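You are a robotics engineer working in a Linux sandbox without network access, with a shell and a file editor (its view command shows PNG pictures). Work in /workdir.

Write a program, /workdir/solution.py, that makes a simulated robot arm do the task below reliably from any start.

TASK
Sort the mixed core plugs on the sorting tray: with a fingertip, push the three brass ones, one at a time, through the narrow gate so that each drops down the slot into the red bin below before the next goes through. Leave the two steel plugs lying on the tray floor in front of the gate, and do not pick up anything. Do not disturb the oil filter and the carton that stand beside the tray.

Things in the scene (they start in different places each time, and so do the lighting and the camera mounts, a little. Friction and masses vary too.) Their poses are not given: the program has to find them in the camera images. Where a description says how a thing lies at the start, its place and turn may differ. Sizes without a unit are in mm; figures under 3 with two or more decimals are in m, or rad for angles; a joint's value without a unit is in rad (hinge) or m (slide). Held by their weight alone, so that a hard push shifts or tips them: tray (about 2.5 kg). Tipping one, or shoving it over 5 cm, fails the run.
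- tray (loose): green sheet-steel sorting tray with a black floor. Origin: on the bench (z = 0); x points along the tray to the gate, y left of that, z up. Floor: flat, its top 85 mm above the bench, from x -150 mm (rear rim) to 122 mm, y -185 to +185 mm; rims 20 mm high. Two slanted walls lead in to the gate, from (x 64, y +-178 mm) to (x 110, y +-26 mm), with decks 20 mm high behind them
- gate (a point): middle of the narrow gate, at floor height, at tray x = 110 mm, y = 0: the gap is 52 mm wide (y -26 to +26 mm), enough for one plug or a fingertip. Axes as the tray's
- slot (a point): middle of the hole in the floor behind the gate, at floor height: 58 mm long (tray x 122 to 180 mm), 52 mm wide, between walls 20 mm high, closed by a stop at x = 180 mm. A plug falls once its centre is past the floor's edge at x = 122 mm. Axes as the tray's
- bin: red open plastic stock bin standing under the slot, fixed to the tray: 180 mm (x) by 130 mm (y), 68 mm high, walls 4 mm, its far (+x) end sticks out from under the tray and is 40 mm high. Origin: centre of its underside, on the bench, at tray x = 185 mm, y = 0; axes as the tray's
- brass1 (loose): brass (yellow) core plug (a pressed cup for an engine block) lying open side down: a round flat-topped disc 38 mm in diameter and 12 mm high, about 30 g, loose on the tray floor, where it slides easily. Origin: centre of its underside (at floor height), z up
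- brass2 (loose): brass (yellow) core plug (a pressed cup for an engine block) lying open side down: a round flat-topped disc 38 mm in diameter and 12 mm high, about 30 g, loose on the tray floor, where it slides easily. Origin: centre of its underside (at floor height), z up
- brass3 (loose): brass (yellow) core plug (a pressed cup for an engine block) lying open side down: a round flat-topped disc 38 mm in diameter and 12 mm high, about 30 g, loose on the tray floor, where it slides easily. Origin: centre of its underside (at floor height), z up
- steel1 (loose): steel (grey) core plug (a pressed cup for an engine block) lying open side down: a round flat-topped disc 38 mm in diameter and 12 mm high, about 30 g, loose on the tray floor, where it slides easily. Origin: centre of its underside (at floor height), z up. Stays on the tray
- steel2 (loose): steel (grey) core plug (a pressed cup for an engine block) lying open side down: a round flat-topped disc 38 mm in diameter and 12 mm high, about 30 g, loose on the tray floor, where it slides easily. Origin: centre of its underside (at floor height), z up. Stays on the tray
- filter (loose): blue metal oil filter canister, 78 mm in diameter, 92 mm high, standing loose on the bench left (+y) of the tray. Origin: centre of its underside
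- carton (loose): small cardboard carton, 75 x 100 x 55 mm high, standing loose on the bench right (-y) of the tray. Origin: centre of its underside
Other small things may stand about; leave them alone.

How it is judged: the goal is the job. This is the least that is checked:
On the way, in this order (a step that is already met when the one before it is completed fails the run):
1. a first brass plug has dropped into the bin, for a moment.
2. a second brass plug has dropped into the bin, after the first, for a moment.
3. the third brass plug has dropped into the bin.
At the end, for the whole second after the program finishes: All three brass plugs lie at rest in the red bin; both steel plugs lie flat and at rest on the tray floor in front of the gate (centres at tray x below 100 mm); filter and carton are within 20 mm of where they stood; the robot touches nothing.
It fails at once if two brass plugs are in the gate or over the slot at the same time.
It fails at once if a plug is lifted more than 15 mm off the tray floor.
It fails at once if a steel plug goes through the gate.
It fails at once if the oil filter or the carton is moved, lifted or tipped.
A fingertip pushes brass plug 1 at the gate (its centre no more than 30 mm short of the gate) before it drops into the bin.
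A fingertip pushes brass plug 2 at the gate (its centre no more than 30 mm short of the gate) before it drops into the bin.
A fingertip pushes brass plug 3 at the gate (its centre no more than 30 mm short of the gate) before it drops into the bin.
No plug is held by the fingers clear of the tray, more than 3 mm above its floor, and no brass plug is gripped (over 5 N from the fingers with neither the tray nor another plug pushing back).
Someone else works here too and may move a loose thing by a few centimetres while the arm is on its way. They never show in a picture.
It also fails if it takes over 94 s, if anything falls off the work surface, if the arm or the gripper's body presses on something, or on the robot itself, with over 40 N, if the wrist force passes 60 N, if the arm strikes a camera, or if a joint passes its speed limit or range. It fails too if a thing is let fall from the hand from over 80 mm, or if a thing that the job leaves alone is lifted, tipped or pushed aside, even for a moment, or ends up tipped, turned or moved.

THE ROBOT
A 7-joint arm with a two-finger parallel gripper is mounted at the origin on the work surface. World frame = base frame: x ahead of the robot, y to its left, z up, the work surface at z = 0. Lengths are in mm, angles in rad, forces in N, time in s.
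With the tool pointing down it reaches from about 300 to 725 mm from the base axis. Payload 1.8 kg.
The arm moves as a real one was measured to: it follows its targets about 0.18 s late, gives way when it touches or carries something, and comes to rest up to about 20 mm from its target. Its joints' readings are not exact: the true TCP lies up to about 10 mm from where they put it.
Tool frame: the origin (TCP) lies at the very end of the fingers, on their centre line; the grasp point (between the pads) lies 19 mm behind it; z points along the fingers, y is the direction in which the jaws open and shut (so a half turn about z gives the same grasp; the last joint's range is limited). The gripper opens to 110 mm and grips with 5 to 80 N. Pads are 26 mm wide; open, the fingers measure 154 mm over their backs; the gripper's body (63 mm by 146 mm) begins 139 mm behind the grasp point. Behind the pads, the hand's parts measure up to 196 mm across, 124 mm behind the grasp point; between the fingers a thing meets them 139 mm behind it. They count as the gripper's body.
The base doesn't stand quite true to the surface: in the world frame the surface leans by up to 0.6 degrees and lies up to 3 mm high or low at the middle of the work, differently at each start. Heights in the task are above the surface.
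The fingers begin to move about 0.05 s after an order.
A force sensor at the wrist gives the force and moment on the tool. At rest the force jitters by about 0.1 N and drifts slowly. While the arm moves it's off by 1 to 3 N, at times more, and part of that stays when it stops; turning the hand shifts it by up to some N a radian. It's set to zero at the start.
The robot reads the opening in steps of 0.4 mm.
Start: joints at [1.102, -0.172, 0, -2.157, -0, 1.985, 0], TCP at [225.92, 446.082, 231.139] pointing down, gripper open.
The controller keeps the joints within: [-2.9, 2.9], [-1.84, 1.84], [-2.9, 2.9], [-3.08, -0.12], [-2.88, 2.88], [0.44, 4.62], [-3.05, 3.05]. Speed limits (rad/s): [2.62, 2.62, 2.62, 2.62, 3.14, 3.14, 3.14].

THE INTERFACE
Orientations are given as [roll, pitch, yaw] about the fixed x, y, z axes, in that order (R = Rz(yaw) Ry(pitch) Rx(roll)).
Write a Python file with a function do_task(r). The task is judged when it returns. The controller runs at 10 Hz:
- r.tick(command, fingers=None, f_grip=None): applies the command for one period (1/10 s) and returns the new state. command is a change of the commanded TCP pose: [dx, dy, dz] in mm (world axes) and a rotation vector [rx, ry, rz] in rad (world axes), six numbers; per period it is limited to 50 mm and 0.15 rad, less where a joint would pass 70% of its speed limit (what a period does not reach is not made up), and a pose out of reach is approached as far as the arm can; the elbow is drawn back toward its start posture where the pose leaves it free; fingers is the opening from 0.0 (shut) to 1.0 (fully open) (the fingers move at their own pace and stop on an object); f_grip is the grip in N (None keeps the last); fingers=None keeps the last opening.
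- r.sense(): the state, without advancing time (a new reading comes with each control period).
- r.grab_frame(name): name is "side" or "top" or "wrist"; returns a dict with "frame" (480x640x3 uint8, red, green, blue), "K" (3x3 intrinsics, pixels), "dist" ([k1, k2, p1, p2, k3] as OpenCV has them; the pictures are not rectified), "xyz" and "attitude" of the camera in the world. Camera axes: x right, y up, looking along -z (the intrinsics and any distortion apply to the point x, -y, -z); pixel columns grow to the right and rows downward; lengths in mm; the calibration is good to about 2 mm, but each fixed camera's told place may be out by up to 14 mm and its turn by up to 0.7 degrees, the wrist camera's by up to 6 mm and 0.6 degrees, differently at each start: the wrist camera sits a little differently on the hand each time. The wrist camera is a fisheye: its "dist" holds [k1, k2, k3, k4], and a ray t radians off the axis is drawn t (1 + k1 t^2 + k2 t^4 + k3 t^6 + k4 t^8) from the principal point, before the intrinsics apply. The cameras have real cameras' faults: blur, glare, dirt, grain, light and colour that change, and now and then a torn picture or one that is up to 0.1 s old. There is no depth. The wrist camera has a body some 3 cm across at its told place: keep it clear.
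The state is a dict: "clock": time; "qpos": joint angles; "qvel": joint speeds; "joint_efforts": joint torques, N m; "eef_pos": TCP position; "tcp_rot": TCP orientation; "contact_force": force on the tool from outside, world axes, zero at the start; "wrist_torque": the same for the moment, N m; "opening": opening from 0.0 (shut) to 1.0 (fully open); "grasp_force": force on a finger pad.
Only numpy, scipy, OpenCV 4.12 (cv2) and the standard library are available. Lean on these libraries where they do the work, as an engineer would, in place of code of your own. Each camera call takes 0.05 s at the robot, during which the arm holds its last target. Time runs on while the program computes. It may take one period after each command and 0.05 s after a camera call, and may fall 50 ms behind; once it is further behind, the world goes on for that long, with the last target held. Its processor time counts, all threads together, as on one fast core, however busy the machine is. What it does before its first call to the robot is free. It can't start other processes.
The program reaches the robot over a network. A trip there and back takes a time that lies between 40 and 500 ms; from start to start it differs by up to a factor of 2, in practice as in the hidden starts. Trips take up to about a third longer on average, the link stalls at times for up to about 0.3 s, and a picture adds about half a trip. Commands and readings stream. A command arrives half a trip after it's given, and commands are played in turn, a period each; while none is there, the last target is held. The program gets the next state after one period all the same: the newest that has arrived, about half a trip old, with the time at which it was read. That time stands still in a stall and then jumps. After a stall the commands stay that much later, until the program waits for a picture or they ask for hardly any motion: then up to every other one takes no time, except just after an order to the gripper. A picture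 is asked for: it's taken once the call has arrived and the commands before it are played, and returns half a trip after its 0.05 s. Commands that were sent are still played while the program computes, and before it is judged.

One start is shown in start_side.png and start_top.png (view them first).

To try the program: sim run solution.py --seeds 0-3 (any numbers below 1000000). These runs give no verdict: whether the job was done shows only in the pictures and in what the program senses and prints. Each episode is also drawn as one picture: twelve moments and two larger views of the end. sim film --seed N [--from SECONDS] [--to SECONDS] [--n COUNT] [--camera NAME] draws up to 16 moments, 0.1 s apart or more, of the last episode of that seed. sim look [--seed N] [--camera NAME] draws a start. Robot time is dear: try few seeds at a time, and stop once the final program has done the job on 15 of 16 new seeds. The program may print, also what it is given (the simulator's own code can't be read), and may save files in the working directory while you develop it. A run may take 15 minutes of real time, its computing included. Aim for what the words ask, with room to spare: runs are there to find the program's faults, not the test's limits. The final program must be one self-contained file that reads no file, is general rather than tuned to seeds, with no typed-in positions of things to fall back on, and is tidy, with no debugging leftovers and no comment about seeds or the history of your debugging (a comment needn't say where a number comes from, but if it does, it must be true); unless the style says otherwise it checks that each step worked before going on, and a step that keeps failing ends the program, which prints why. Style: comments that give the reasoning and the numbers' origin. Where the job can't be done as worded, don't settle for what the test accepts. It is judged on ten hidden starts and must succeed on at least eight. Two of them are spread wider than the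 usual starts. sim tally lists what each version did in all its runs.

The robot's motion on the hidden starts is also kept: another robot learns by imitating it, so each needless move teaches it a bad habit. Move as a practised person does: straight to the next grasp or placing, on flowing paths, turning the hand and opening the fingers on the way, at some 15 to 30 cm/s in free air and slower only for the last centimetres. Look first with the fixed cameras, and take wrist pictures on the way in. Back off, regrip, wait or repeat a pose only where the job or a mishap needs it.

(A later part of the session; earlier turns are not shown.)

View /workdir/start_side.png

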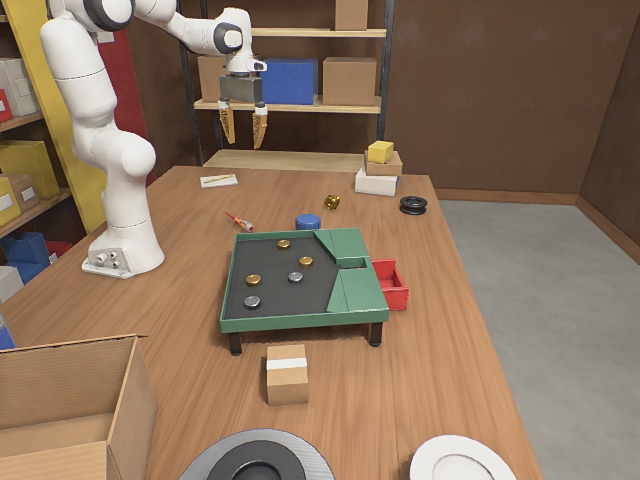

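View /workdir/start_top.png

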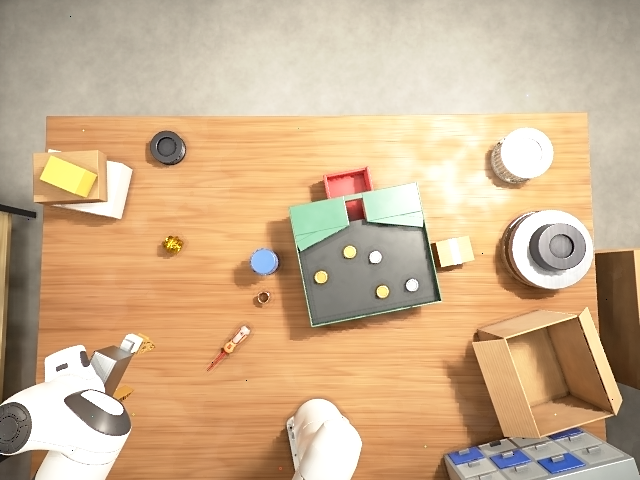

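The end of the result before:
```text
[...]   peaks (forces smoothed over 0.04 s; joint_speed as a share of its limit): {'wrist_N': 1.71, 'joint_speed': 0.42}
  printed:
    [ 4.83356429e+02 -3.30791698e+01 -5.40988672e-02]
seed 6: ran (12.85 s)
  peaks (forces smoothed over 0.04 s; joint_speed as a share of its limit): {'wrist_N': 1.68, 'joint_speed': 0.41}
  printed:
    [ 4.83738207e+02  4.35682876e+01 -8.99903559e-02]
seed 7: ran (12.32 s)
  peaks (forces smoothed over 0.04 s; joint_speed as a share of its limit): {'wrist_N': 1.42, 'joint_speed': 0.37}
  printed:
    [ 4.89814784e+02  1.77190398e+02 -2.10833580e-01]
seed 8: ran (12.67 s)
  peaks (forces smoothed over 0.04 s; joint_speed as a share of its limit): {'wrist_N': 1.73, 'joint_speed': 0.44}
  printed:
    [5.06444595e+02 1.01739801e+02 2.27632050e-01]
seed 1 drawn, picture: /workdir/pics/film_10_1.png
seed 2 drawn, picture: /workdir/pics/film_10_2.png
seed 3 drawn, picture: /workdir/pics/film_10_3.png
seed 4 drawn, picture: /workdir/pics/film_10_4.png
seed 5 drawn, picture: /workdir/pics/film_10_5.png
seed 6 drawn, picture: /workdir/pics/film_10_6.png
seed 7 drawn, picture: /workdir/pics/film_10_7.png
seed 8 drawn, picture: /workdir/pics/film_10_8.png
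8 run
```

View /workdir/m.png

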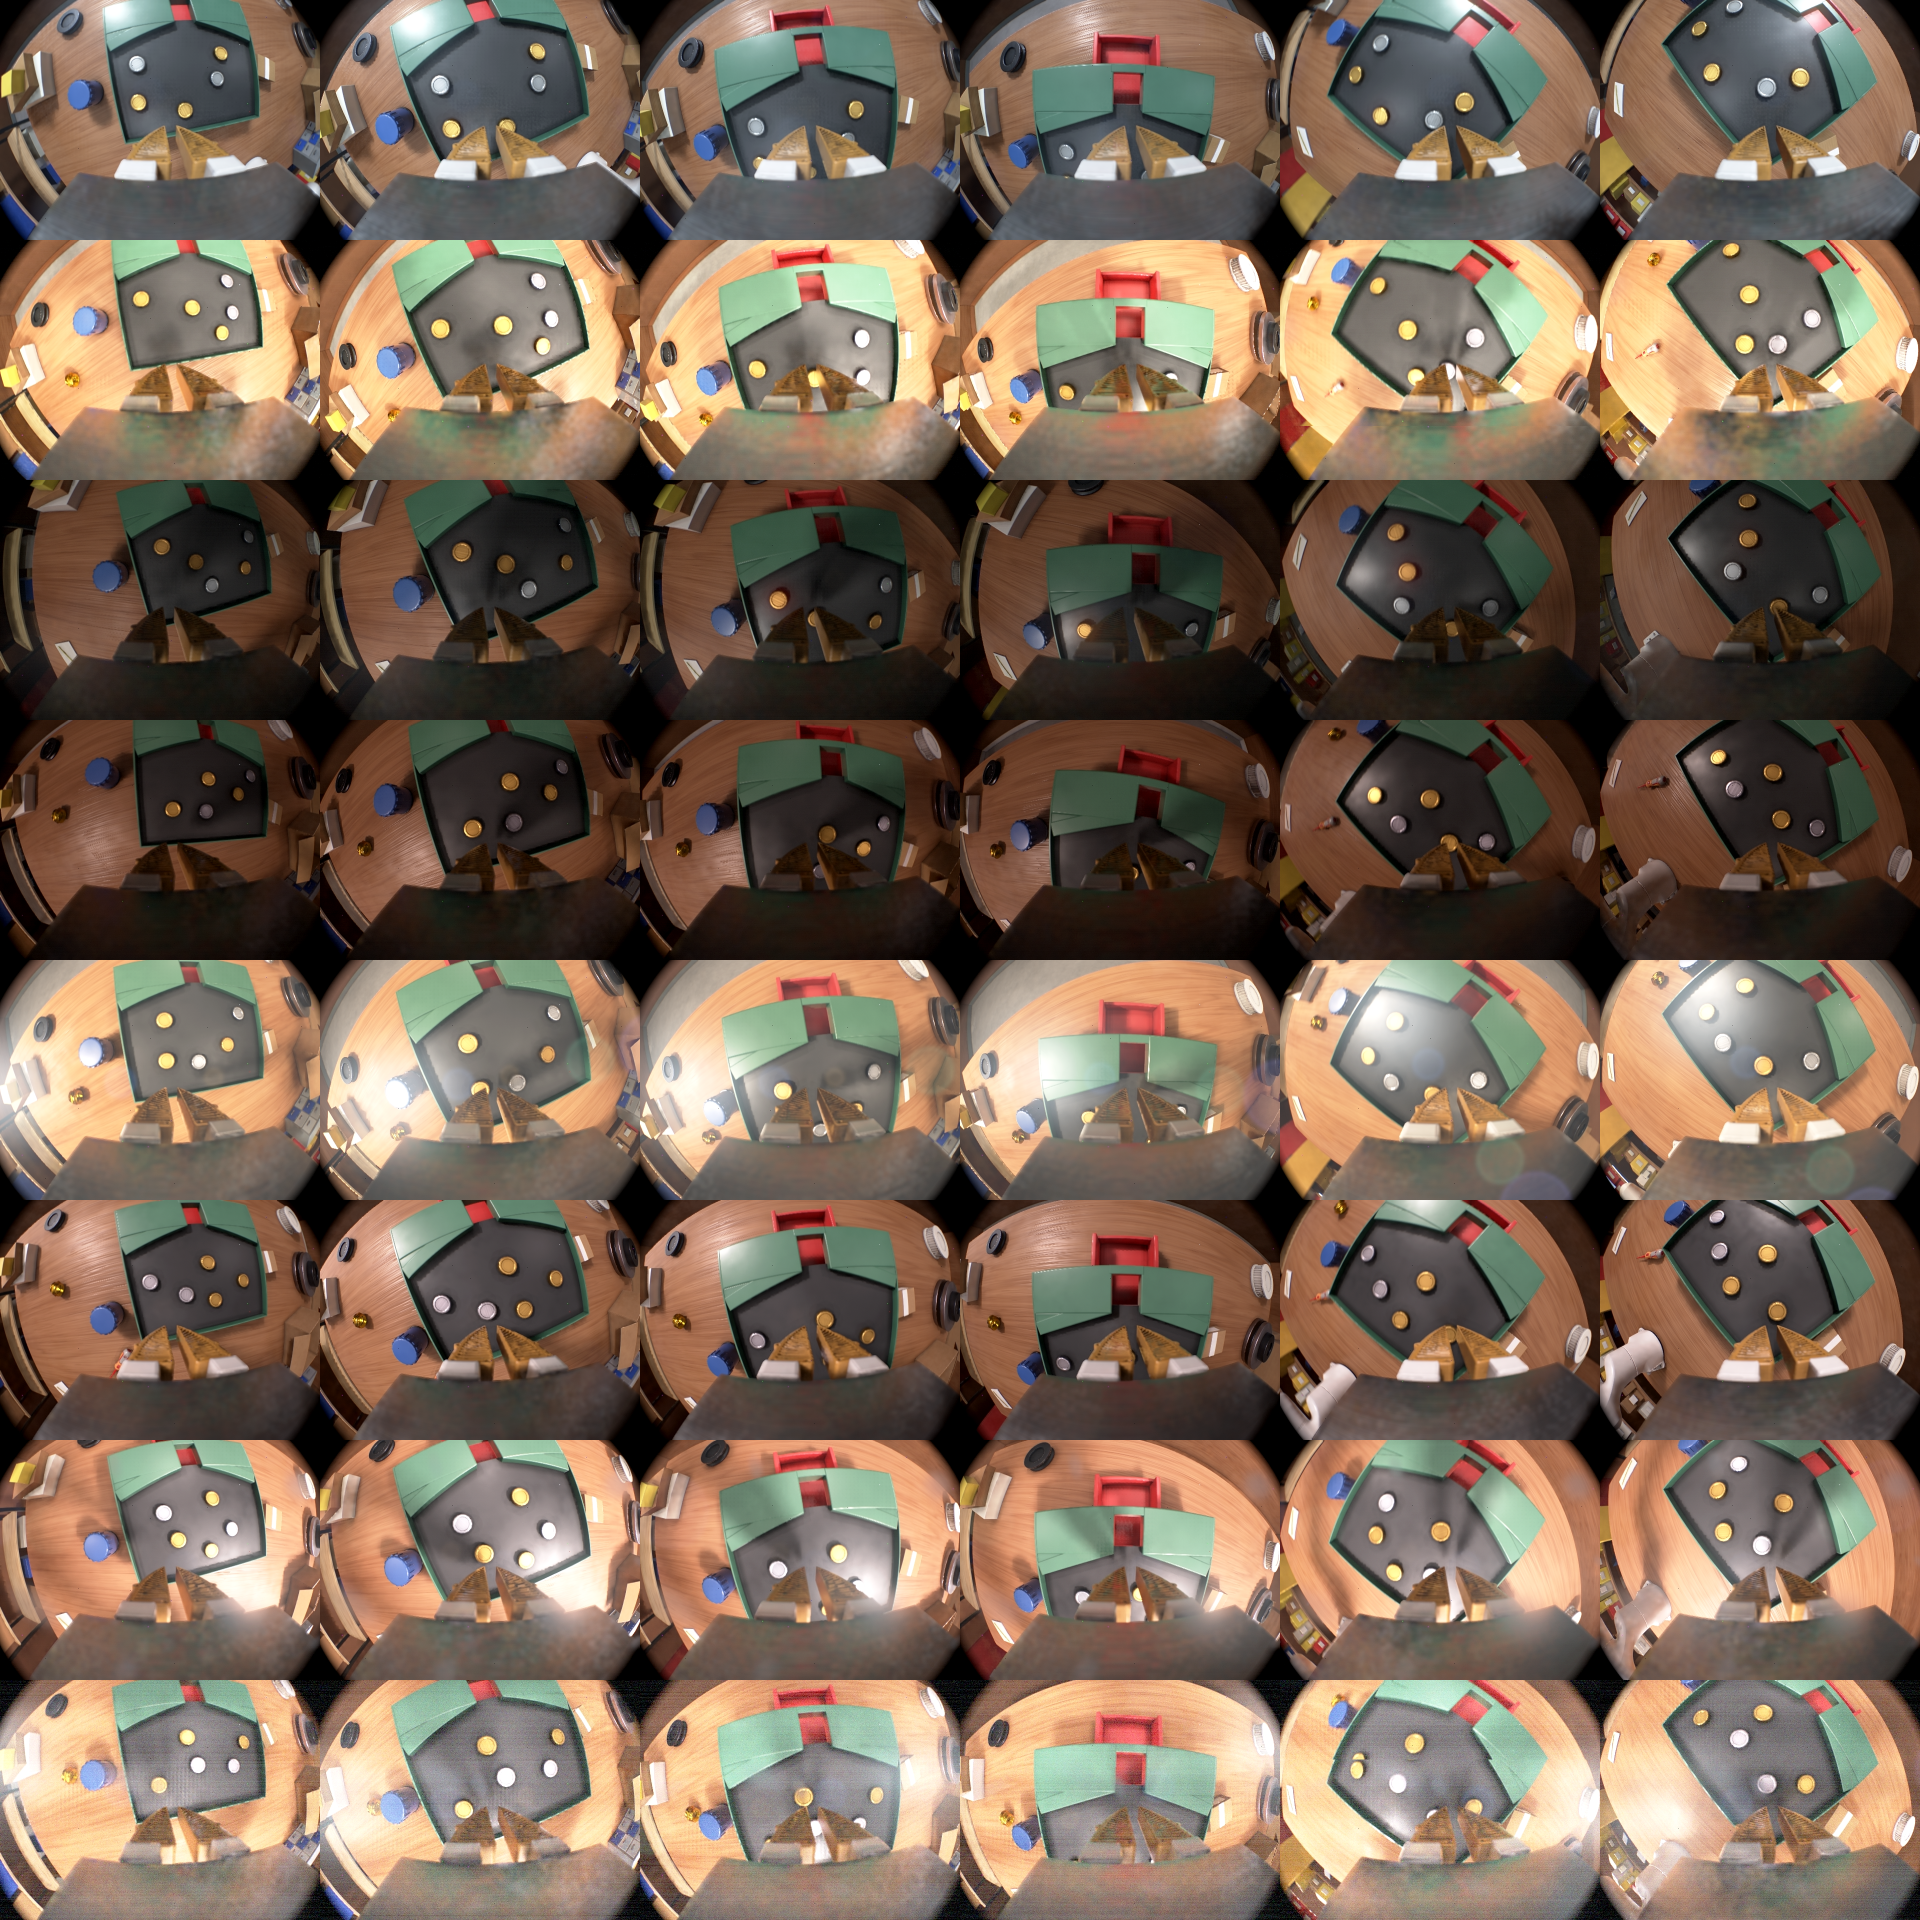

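```bash
cd /workdir; cat > part1.py <<'E'
"""Push the three brass core plugs through the gate of the sorting tray.

The fingers are held a little apart, so that a plug rests against the two tips
and follows the hand like a coin in front of a fork; it is never between the pads.
The top camera finds the tray and the plugs. After that everything is measured in
the tray's own frame: each wrist picture shows tray, plugs and fingertips together,
so the errors of the camera mounts and of the joint readings drop out.

Units: mm, rad, s, N. A "pose" is a 4x4 matrix; a "waypoint" is (x, y, z, yaw) of
the TCP in the tray frame, with the tool pointing down.
"""
import cv2
import numpy as np
from scipy.interpolate import BPoly
from scipy.ndimage import gaussian_filter1d, maximum_filter
from scipy.optimize import least_squares, linear_sum_assignment
from scipy.spatial.transform import Rotation

cv2.setNumThreads(1)  # all threads' time is charged, so more of them gain nothing

# Tray and plugs, from the task description.
FLOOR, DECK = 85.0, 105.0
REAR_X, SIDE_Y = -150.0, 185.0
GATE_X, GATE_Y = 110.0, 26.0
WALL_X, WALL_Y = 64.0, 178.0       # outer end of a slanted wall
EDGE_X, STOP_X = 122.0, 180.0      # the slot's two ends
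PLUG_R, PLUG_TOP = 19.0, FLOOR + 12.0
# The tray's outside, measured in camera pictures.
RIM, FRONT_X = 4.0, 196.0

# Fingers. The half width is from the task; the thickness at several heights above
# the tip was measured in wrist pictures.
FULL_OPENING = 110.0
FINGER_HALF = 13.0
FINGER_HEIGHTS = np.array([0.0, 20.0, 40.0, 60.0])
FINGER_THICKNESS = np.array([2.0, 10.0, 18.0, 24.0])
# A 20 mm gap meets the plug 32 degrees to either side, which centres it, and the two
# fingers together (40 mm at deck height) still fit the 52 mm gate.
GAP = 20.0
CRADLE = FINGER_HALF + np.sqrt(PLUG_R**2 - (GAP / 2)**2)  # TCP to a cradled plug's centre


class Failure(Exception):
    """A step keeps failing; the message says which."""


# ---------------------------------------------------------------- geometry

def pose(xyz, rotation):
    matrix = np.eye(4)
    matrix[:3, :3], matrix[:3, 3] = rotation.as_matrix(), xyz
    return matrix


def planar(x, y, z, yaw):
    return pose([x, y, z], Rotation.from_euler("z", yaw))


def transform(matrix, points):
    return points @ matrix[:3, :3].T + matrix[:3, 3]


def yaw_of(matrix):
    return np.arctan2(matrix[1, 0], matrix[0, 0])


def wrap(angle):
    return (angle + np.pi) % (2 * np.pi) - np.pi


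def heading(yaw):
    return np.stack([np.cos(yaw), np.sin(yaw)], -1)


def tool_pose(state):
    return pose(state["eef_pos"], Rotation.from_euler("xyz", state["tcp_rot"]))


# ---------------------------------------------------------------- pictures

class Picture:
    """One frame with its lens. Camera poses here use OpenCV's axes."""

    def __init__(self, shot):
        self.K, self.dist = shot["K"], np.asarray(shot["dist"], float)
        self.fisheye = len(self.dist) == 4
        self.told = pose(shot["xyz"], Rotation.from_euler("xyz", shot["attitude"])
                         * Rotation.from_euler("x", np.pi))
        # Logarithms make colour ratios and contrasts the same in dim and bright light;
        # the offset keeps the grain of dark areas from being blown up.
        rgb = cv2.GaussianBlur(shot["frame"].astype(np.float32), (0, 0), 0.8)
        self.log = cv2.log(rgb + (4.0 + 0.12 * float(rgb[::8, ::8].mean())))
        self.green = self.log[..., 1] - self.log[..., 0]
        self.orange = self.log[..., 0] - self.log[..., 2]

    def project(self, camera, points):
        """Pixels of points given in the frame in which the camera has that pose."""
        rays = (points.reshape(-1, 3) - camera[:3, 3]) @ camera[:3, :3]
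        rays[:, 2] = np.maximum(rays[:, 2], 1.0)
        if self.fisheye:
            pixels = cv2.fisheye.distortPoints((rays[:, :2] / rays[:, 2:])[None], self.K, self.dist)
        else:
            pixels = cv2.projectPoints(rays, np.zeros(3), np.zeros(3), self.K, self.dist)[0]
        return pixels.reshape(*points.shape[:-1], 2)

    def plan_view(self, camera, corner, step, size):
        """Pixels of a level grid: columns run along x, rows along y, from the corner."""
        grid_to_ray = camera[:3, :3].T @ np.c_[[step, 0, 0], [0, step, 0], corner - camera[:3, 3]]
        lens = cv2.fisheye if self.fisheye else cv2
        maps = lens.initUndistortRectifyMap(self.K, self.dist, np.linalg.inv(grid_to_ray),
                                            np.eye(3), size, cv2.CV_32FC1)
        return np.dstack(maps)


def sample(image, pixels):
    return cv2.remap(image, pixels.astype(np.float32), None, cv2.INTER_LINEAR,
                     borderMode=cv2.BORDER_REPLICATE)


def inside_frame(pixels, border=4):
    return ((pixels > border) & (pixels < np.array([640, 480]) - border)).all(-1)


def finger_point(side, height, x=FINGER_HALF, outer=False):
    """A point of a finger's inner or outer face, in the tool frame."""
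    thickness = np.interp(height, FINGER_HEIGHTS, FINGER_THICKNESS) if outer else 0.0
    return np.stack(np.broadcast_arrays(x, side * (GAP / 2 + thickness), -height), -1)


def open_view(picture, mount):
    """Mask of the wrist picture's pixels that neither hand nor lens rim hides."""
    mask = np.zeros((480, 640), np.uint8)
    cv2.circle(mask, (320, 240), 325, 1, -1)
    mask[352:] = 0  # the gripper's body, as seen in wrist pictures
    outline = np.vstack([finger_point(-1, FINGER_HEIGHTS[::-1], outer=True),
                         finger_point(1, FINGER_HEIGHTS, outer=True),
                         # The finger holders, as seen in wrist pictures.
                         [[14, 56, -110], [14, 56, -150], [14, -56, -150], [14, -56, -110]]])
    polygon = np.round(picture.project(mount, outline)).astype(np.int32)
    cv2.fillPoly(mask, [polygon], 0)
    cv2.polylines(mask, [polygon], True, 0, 5)
    return mask


# ---------------------------------------------------------------- finding the tray

def deck_outline():
    left = np.array([[STOP_X, GATE_Y], [GATE_X, GATE_Y], [WALL_X, WALL_Y],
                     [WALL_X, SIDE_Y + RIM], [FRONT_X, SIDE_Y + RIM]])
    return np.vstack([left, left[::-1] * [1, -1]])


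def search_tray(picture, camera, mask, reach, yaws):
    """Coarse place of the tray within `reach` of the origin of the camera's frame.

    The green decks are matched, as a template, against a plan view at deck height.
    """
    step, half = 6.0, 40  # the template's 480 mm hold the decks at any turn
    cells = half + int(reach / step)
    pixels = picture.plan_view(camera, np.array([-cells * step, -cells * step, DECK]),
                               step, (2 * cells + 1,) * 2)
    # Green over red is above 0.1 on the decks, near 0 on the floor, negative on wood.
    green = np.clip((sample(picture.green, pixels) - 0.08) / 0.06, -1, 1)
    green *= inside_frame(pixels) & (sample(mask, pixels) > 0)
    outline = deck_outline()
    centre = np.array([(WALL_X + FRONT_X) / 2, 0.0])
    best = (-np.inf, None)
    for yaw in yaws:
        turn = planar(0, 0, 0, yaw)[:2, :2]
        corners = np.round(((outline - centre) @ turn.T / step + half) * 16).astype(np.int32)
        deck = cv2.fillPoly(np.zeros((2 * half + 1,) * 2, np.float32), [corners], 1.0, shift=4)
        template = 2 * deck - cv2.dilate(deck, np.ones((9, 9), np.uint8))
        _, score, _, cell = cv2.minMaxLoc(cv2.matchTemplate(green, template, cv2.TM_CCORR))
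        if score > best[0]:
            xy = (np.array(cell) + half - cells) * step - turn @ centre
            best = (score, planar(*xy, 0, yaw))
    return best[1]


def tray_edges(eye):
    """Points on the borders of the green paint, as seen from `eye`, and the way out of it.

    Where the eye sees a wall's face, the paint ends at its foot, else at its top.
    """
    out_y, out_x = SIDE_Y + RIM, REAR_X - RIM
    walls = [  # start, end, side on which there is no paint, whether the floor adjoins
        ((GATE_X - 1, GATE_Y + 3), (WALL_X + 3, WALL_Y - 10), (-0.957, -0.290), True),
        ((GATE_X + 3, GATE_Y), (STOP_X - 8, GATE_Y), (0, -1), True),
        ((STOP_X, 4), (STOP_X, GATE_Y - 6), (-1, 0), True),
        ((REAR_X + 20, SIDE_Y), (WALL_X - 15, SIDE_Y), (0, -1), True),
        ((REAR_X, 8), (REAR_X, SIDE_Y - 20), (1, 0), True),
        ((out_x + 10, out_y), (FRONT_X - 6, out_y), (0, 1), False),
        ((FRONT_X, 5), (FRONT_X, out_y - 6), (1, 0), False),
        ((out_x, 8), (out_x, out_y - 10), (-1, 0), False)]
    points, normals = [], []
    for start, end, normal, by_floor in walls:
        for mirror in ([1, 1], [1, -1]):
            count = int(np.hypot(*np.subtract(end, start)) / 8) + 2
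            line, out = np.linspace(start, end, count) * mirror, np.multiply(normal, mirror)
            face_seen = (eye[:2] - line[0]) @ out > 0
            if by_floor or not face_seen:
                points.append(np.c_[line, np.full(count, FLOOR if face_seen else DECK)])
                normals.append(np.tile([*out, 0.0], (count, 1)))
    return np.vstack(points), np.vstack(normals)


def edge_profiles(picture, image, camera, points, normals, reach):
    """How steeply the image falls across each model edge, at half-pixel shifts."""
    pixels = picture.project(camera, points)
    along = picture.project(camera, points + np.cross(normals, [0, 0, 1.0])) - pixels
    along /= np.linalg.norm(along, axis=1, keepdims=True)
    across = along[:, ::-1] * [1, -1]
    across *= np.sign(((picture.project(camera, points + normals) - pixels) * across).sum(1))[:, None]
    shifts = np.arange(-reach - 1, reach + 1.1, 0.5)
    line = pixels[:, None] + shifts[:, None] * across[:, None]
    profile = sum(sample(image, line + k * along[:, None]) for k in (-2, 0, 2)) / 3
    return pixels, across, shifts[2:-2], profile[:, :-4] - profile[:, 4:]


def fit_tray(picture, camera, mask, slack):
    """Refine the camera's pose in the tray frame on the edges of the green paint.

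    `slack` is how far the tray may plausibly be turned and shifted (3 + 3 numbers).
    Returns the pose and the share of the visible edge points that agree with it.
    """
    def moved(change):
        return pose(change[3:], Rotation.from_rotvec(change[:3])) @ camera

    points, normals = tray_edges(camera[:3, 3])
    pixels = picture.project(camera, points)
    seen = inside_frame(pixels, 8) & (sample(mask, pixels[None])[0] > 0)
    if seen.sum() < 40:
        return camera, 0.0
    points, normals = points[seen], normals[seen]
    change = np.zeros(6)
    for reach in (10, 5, 3) if picture.fisheye else (4, 2):
        pixels, across, shifts, fall = edge_profiles(picture, picture.green, moved(change),
                                                     points, normals, reach)
        found = pixels + shifts[fall.argmax(1), None] * across
        weight = np.clip(fall.max(1) / 0.06, 0, 1)

        def misses(change):
            return ((picture.project(moved(change), points) - found) * across).sum(1)

        change = least_squares(lambda c: np.r_[weight * misses(c), c / slack * reach / 4], change,
                               loss="cauchy", f_scale=reach / 4, x_scale=slack, max_nfev=6).x
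    return moved(change), np.mean((np.abs(misses(change)) < 1.3) & (weight > 0.3))
E
cat > t1.py <<'E'
from part1 import *
import pickle,glob,time,sys
np.set_printoptions(precision=1,suppress=True,linewidth=200)
rows=[];res={};DATA=[]
for fn in sorted(glob.glob('d/p2_*'))+['d/p1.pk']:
    log,pics=pickle.load(open(fn,'rb'))[:2];print(fn)
    if 'p1' in fn: pics=[('top',pickle.load(open(glob.glob('d/s0*')[0],'rb'))['top'][0],0,0)]+[p for p in pics[1:] if abs(p[2]['opening']-.15)<.02]
    t0=time.process_time()
    p=Picture(pics[0][1]);full=np.ones((480,640),np.uint8)
    C=planar(600,0,0,0);T=C@search_tray(p,np.linalg.inv(C)@p.told,full,400,np.arange(-1,1.01,.07))
    cam,q=fit_tray(p,np.linalg.inv(T)@p.told,full,np.array([.002,.002,.1,20,20,5]));T2=p.told@np.linalg.inv(cam)
    print('top',T[:3,3],yaw_of(T),T2[:3,3],yaw_of(T2),q,time.process_time()-t0);T=T2;row=[];D=[(pics[0][1],cam,None)]
    for n,f,s,i in pics:
        if n!='wrist':continue
        t0=time.process_time()
        p=Picture(f)
        mount=pose([73.21,-22.85,-222.21],Rotation.from_matrix([[-0.0004, -0.9761, -0.2172], [1.0, -0.0005, 0.0005], [-0.0006, -0.2172, 0.9761]]))
        m=open_view(p,mount);cam=np.linalg.inv(T)@p.told;t1=time.process_time()
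        S=search_tray(p,cam,m,200,np.arange(-.15,.16,.05));t2=time.process_time()
        cam,q=fit_tray(p,np.linalg.inv(S)@cam,m,np.array([.02,.02,.1,20,20,10]));t3=time.process_time()
        T2=p.told@np.linalg.inv(cam);tcp=cam@np.linalg.inv(mount);tr=np.linalg.inv(T)@p.told@np.linalg.inv(mount)
        print(tcp[:3,3],tcp[:3,3]-tr[:3,3],np.degrees(Rotation.from_matrix(T2[:3,:3]).as_euler('xyz')),'%.2f'%q,np.array([t1-t0,t2-t1,t3-t2])*1e3,(np.linalg.inv(tool_pose(s))@p.told)[:3,3])
        D.append((f,cam,mount))
        pts,nm=tray_edges(cam[:3,3]);px,ac,sh,fall=edge_profiles(p,p.green,cam,pts,nm,3)
        ok=inside_frame(px,8)&(sample(m,px[None])[0]>0)&(fall.max(1)>.05)
        for a,b,c in zip(pts[ok],nm[ok],sh[fall.argmax(1)][ok]): res.setdefault((*b.round(1).tolist()[:2],a[2].item(),round(a@b/10)),[]).append(c)
        im=(255*(f['frame'][...,::-1]/np.percentile(f['frame'],97)).clip(0,1)).astype(np.uint8).copy();im[m==0]//=2
        for u in px: cv2.circle(im,tuple(np.round(u).astype(int).tolist()),1,(255,0,255),-1)
        row.append(im[:380])
    rows.append(np.hstack([row[1],row[3],row[4]]));DATA.append(D)
for k in sorted(res):print(k,len(res[k]),np.mean(res[k]).round(2),np.median(res[k]),np.std(res[k]).round(2))
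cv2.imwrite('m.png',np.vstack(rows[2:5]+rows[-2:]));pickle.dump(DATA,open('d/fits.pk','wb'))
E
OMP_NUM_THREADS=1 python3 t1.py
```

View /workdir/m.png

```text
d/p2_389027.pk
top [491.4 179.6   0. ] -0.22999999999999932 [500.2 173.3  -5. ] -0.21333611772981015 0.7172619047619048 0.06205737999999994
[-119.4   81.4  169.6] [-17.6  -7.4 -17.1] [  1.1  -1.7 -14.2] 0.73 [10.5 11.8 20.7] [  65.6  -28.5 -224.3]
[-90.1  67.5 118.1] [-15.1  -9.5 -14.8] [  0.7  -1.8 -13.9] 0.83 [ 8.7 11.3 22.5] [  73.1  -22.8 -222.2]
[  1.9  22.  117.7] [-13.6  -6.4 -11.2] [  0.8  -2.1 -13.6] 0.89 [ 5.8 10.8 18.9] [  64.2  -24.1 -222.4]
[ 76.4  -6.5 112.8] [-11.6  -5.2  -8.9] [  0.7  -2.6 -13.7] 0.75 [ 9.9 12.1 20.2] [  73.4  -22.4 -222.2]
[-33.1 -89.6 115.7] [-15.2  -5.5 -12.1] [ -0.1  -0.7 -13.6] 0.77 [ 5.7 11.2 19.9] [  90.8  -16.2 -222.2]
[ -78.  -122.3  118.9] [-11.7  -6.8 -13.5] [  0.1  -1.9 -13.9] 0.85 [ 8.9 11.8 21.3] [  73.4  -23.1 -222.2]
d/p2_409882.pk
top [544.8 -25.    0. ] -0.36999999999999944 [551.2 -27.2  -8.6] -0.3438982791151094 0.6934523809523809 0.047245704000000055
[-148.    99.5  171.9] [-22.1   1.5 -12.3] [  0.3  -0.5 -20.8] 0.78 [ 6.5 11.  21.9] [  62.   -29.6 -223.5]
[-99.7  76.9 120.6] [-20.4   2.4 -11.4] [  0.4  -0.8 -20.1] 0.74 [10.2 12.5 27.6] [  73.1  -22.9 -222.2]
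[ -8.3  30.1 122.1] [-21.1   1.6 -10.9] [ -0.   -1.  -20.2] 0.77 [ 9.5 14.6 26.9] [  65.1  -24.2 -222.6]
[ 63.8  -0.4 118.7] [-19.5   1.4 -11.3] [ -0.1  -1.4 -20.3] 0.72 [ 8.6 13.9 23. ] [  73.2  -22.5 -222.1]
[-39.9 -89.1 120.8] [-20.5   0.3  -8.8] [ -0.9  -1.3 -20. ] 0.72 [13.2 12.8 22.4] [  88.6  -16.7 -222.1]
[ -90.3 -115.8  120.7] [-21.8   0.4 -10. ] [ -1.   -0.9 -20.2] 0.79 [ 8.8 12.8 19.9] [  73.4  -23.  -222.2]
d/p2_410140.pk
top [477.  197.9   0. ] 0.3300000000000012 [485.9 198.4 -13.8] 0.3636887559963621 0.6875 0.05707420799999996
[-97.1 134.4 176.3] [-14.5  15.2 -14.9] [-0.5 -1.5 18.8] 0.70 [ 4.2  7.8 14.3] [  69.2  -30.5 -223.3]
[-91.6 109.2 121.3] [-12.3  16.1 -19. ] [ 0.2 -1.3 19.2] 0.76 [ 5.1  9.8 23.3] [  73.1  -22.9 -222.1]
[  0.9  62.8 119.9] [ -9.9  18.8 -19. ] [ 0.7 -1.7 19.5] 0.80 [ 6.6 13.  25. ] [  63.   -24.2 -222.6]
[ 75.1  28.2 115.8] [ -8.1  19.7 -17. ] [ 0.3 -1.6 19.1] 0.84 [ 6.7 13.2 21.2] [  73.2  -22.6 -222.1]
[-28.2 -59.  118. ] [ -4.6  19.6 -17.6] [-1.  -1.4 19.4] 0.80 [ 8.3 10.5 13.6] [  90.6  -16.4 -221.9]
[-74.9 -79.7 119.7] [ -4.9  22.4 -18. ] [-0.5 -1.4 19.4] 0.83 [ 6.8 13.5 24.5] [  73.5  -23.  -222.2]
d/p2_414275.pk
top [489.7 -45.3   0. ] -0.15999999999999925 [503.4 -51.6 -16.4] -0.17389536643526515 0.7023809523809523 0.059643648000000216
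[-141.1  124.   182. ] [-20.    3.2 -21.3] [  1.   -2.3 -12. ] 0.78 [ 5.7 12.8 30.3] [  66.3  -33.4 -223.7]
[-114.1   83.8  128.1] [-17.3   2.1 -18.9] [  0.6  -2.3 -11.8] 0.79 [ 7.6 15.2 24. ] [  73.2  -22.9 -222.1]
[-23.1  49.3 128.7] [-18.1   0.7 -14.8] [ -0.1  -2.  -11.6] 0.79 [12.3 14.1 25.8] [  64.   -24.2 -222.5]
[ 58.3  25.5 120.2] [-16.3   2.4 -13.6] [  0.5  -1.9 -11.6] 0.79 [ 8.5 14.5 23.2] [  73.1  -22.7 -222.1]
[-34.8 -83.2 125.6] [-14.7  -3.  -13.3] [ -1.5  -2.7 -11.5] 0.68 [ 9.1 17.1 22.1] [  88.7  -17.2 -221.9]
[ -77.1 -110.9  126.5] [-15.4  -1.6 -16.1] [  0.   -2.  -11.6] 0.71 [ 6.  11.3 30.7] [  73.3  -22.8 -222.2]
d/p2_416198.pk
top [544.8  11.    0. ] -0.36999999999999944 [546.1   4.6   6.8] -0.33112523422335904 0.6904761904761905 0.058500701999999905
[-118.7  101.1  172.9] [0.6 6.  4.6] [  0.5  -1.2 -21.3] 0.78 [10.6 13.  23.5] [  59.9  -30.4 -223.8]
[-73.8  73.4 126.4] [ 0.3 -0.2 10. ] [ -1.4  -1.4 -21.1] 0.76 [ 5.4  9.9 12.4] [  73.1  -22.9 -222.2]
[ 22.5  36.  122.6] [5.1 8.4 5. ] [  0.3  -2.1 -20.2] 0.86 [12.  13.1 20.8] [  64.1  -24.3 -222.6]
[ 93.4   5.4 118.2] [5.3 8.7 3.6] [ -0.   -2.2 -20.4] 0.85 [ 6.6 13.4 19.1] [  73.2  -22.5 -222.1]
[-14.2 -78.5 120.9] [ 1.3 11.   6.7] [ -0.8  -1.2 -20.5] 0.62 [ 7.5  9.4 15.4] [  88.5  -16.8 -222.2]
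[ -63.5 -105.2  122.8] [ 1.  11.7  7.6] [ -0.2  -2.  -20.3] 0.81 [ 8.7 13.3 19.4] [  73.4  -23.  -222.2]
d/p2_418157.pk
top [500.2 -42.5   0. ] 0.050000000000000926 [502.4 -40.3   4.9] 0.06327483950857536 0.6934523809523809 0.041365727000000074
[-106.   115.5  180.2] [-9. -6.  6.] [ 0.  -2.3  1.7] 0.95 [ 6.4  9.2 13.7] [  65.8  -36.7 -224.8]
[-87.6  69.2 125.2] [-9.7 -6.2  5.4] [-0.1 -2.3  2.2] 0.94 [ 4.4  8.4 15.1] [  73.2  -22.9 -222. ]
[  2.5  28.  124.4] [-8.2 -4.2  2.8] [ 0.2 -2.7  2.5] 0.91 [ 6.8 10.7 14. ] [  62.9  -24.7 -222.6]
[ 79.   -8.1 116.4] [-6.9 -4.1  0. ] [ 0.2 -2.9  2.4] 0.75 [ 5.7 11.1 12.3] [  73.1  -22.7 -222.1]
[-27.  -98.5 120.5] [-6.2 -4.4  5. ] [-0.7 -2.5  2.5] 0.74 [ 9.3 13.1 25.8] [  90.9  -17.  -221.9]
[ -70.6 -123.3  121.7] [-6.3 -4.3  5.2] [-0.7 -2.1  2.3] 0.80 [ 8.6 12.6 23.7] [  73.3  -22.8 -222.2]
d/p2_440166.pk
top [504.4  98.6   0. ] 0.2600000000000011 [510.5  99.5   7.5] 0.2266450767451397 0.7202380952380952 0.07103588500000013
[-97.  107.8 174.5] [-7.3 -5.4  3.8] [-0.2 -1.5 11.4] 0.87 [10.9 14.6 25.5] [  70.6  -27.2 -222.6]
[-86.3  73.1 121.4] [-8.9 -6.3  4.6] [-0.4 -1.5 11.6] 0.86 [ 8.9 14.  24.5] [  73.2  -22.9 -222.1]
[  4.8  30.2 121. ] [-8.2 -5.3  2.9] [-0.4 -1.5 11.6] 0.87 [ 8.8 14.8 21.8] [  63.9  -24.3 -222.6]
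[ 79.9  -4.7 115.9] [-6.5 -5.4  2. ] [-0.6 -1.6 11.5] 0.88 [12.3 14.9 21.6] [  73.1  -22.6 -222.1]
[-19.1 -89.1 118. ] [-6.1 -3.6  5.1] [-1.  -1.8 11.7] 0.82 [ 9.6 14.  27.1] [  98.6  -13.3 -221.6]
[ -71.5 -116.2  118.4] [-7.5 -2.7  4.3] [-1.2 -1.3 11.6] 0.88 [12.5 15.3 23.3] [  73.5  -22.9 -222.2]
d/p2_446448.pk
top [482.5  41.7   0. ] -0.08999999999999919 [485.8  43.    4.7] -0.09413135552243625 0.7113095238095238 0.06293395000000013
[-115.2  105.3  169.7] [-16.   -3.5  -4.4] [ 0.3 -0.9 -7.7] 0.70 [ 8.6 13.2 15.8] [  63.6  -34.3 -223.4]
[-89.9  72.3 114.1] [-14.5  -2.8  -5.5] [ 0.4 -0.9 -6.9] 0.77 [ 5.6  8.7 13.2] [  73.2  -22.9 -222.1]
[ -1.   29.6 115.7] [-13.5  -0.7  -5.6] [ 0.4 -1.2 -6.9] 0.78 [ 7.1  8.1 12.4] [  62.1  -24.4 -222.5]
[ 76.2  -2.2 110.3] [-12.   -0.1  -6.6] [ 0.1 -1.3 -7.1] 0.85 [ 7.5 11.6 15.7] [  73.2  -22.5 -222.1]
[-32.6 -88.3 105.7] [-15.3   3.5 -10.9] [-0.5  1.8 -5.4] 0.52 [ 7.2  9.8 19.2] [  94.3  -14.9 -221.8]
[ -78.1 -118.9  113.2] [-14.3  -1.4  -4.6] [-0.6 -0.8 -7.1] 0.75 [ 6.4 11.1 18.9] [  73.7  -23.1 -222.2]
d/p1.pk
top [514.8 -79.    0. ] -0.36999999999999944 [523.3 -74.2   3.8] -0.3992677895934512 0.7291666666666666 0.05135629700000077
[-59.   74.1 143.5] [ 0.3  7.9 -1. ] [  0.9  -1.9 -23.5] 0.76 [ 5.1 11.1 19.8] [  73.2  -22.9 -222.2]
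[-60.1  73.6 103. ] [-0.5  7.3 -2.2] [  1.   -1.7 -23.4] 0.78 [12.2 11.8 14.5] [  73.2  -22.9 -222.2]
[-59.6  74.1  82.8] [-0.6  7.3 -1.5] [  1.   -1.7 -23.3] 0.72 [ 6.6 11.3 18.9] [  73.2  -22.9 -222.2]
[-12.9  75.7  82.9] [-0.   6.6 -2.8] [  1.   -1.8 -23.4] 0.75 [11.4 12.7 18.3] [  73.2  -22.9 -222.2]
[-50.5  77.7  82.6] [-3.3  7.6 -2.5] [  0.   -0.9 -23.7] 0.68 [ 6.9 12.1 17.3] [  73.2  -22.9 -222.2]
[103.9   4.5 117.8] [ 1.   7.6 -4.9] [  0.7  -1.3 -23.6] 0.81 [11.9 11.5 17. ] [  73.2  -22.8 -222.2]
(-1.0, -0.3, 85.0, -11) 763 -0.11 0.0 0.86
(-1.0, -0.3, 105.0, -11) 158 0.18 0.0 0.33
(-1.0, 0.0, 85.0, -18) 345 1.6 2.5 1.92
(-1.0, 0.0, 105.0, 15) 975 -0.56 -0.5 1.13
(-1.0, 0.3, 85.0, -11) 876 -0.23 0.0 0.81
(-1.0, 0.3, 105.0, -11) 157 0.7 0.5 0.88
(0.0, -1.0, 85.0, -18) 875 -0.48 -0.5 0.86
(0.0, -1.0, 85.0, -3) 185 -1.88 -3.0 1.44
(0.0, -1.0, 105.0, -3) 261 0.46 0.0 0.79
(0.0, -1.0, 105.0, 19) 1746 -0.31 0.0 0.83
(0.0, 1.0, 85.0, -18) 788 -0.36 -0.5 0.8
(0.0, 1.0, 85.0, -3) 354 0.81 1.5 2.28
(0.0, 1.0, 105.0, -3) 98 0.32 0.0 0.65
(0.0, 1.0, 105.0, 19) 1687 -0.43 0.0 1.12
(1.0, 0.0, 85.0, -15) 786 -0.64 -0.5 1.1
(1.0, 0.0, 105.0, 20) 1604 0.06 0.0 0.65
```

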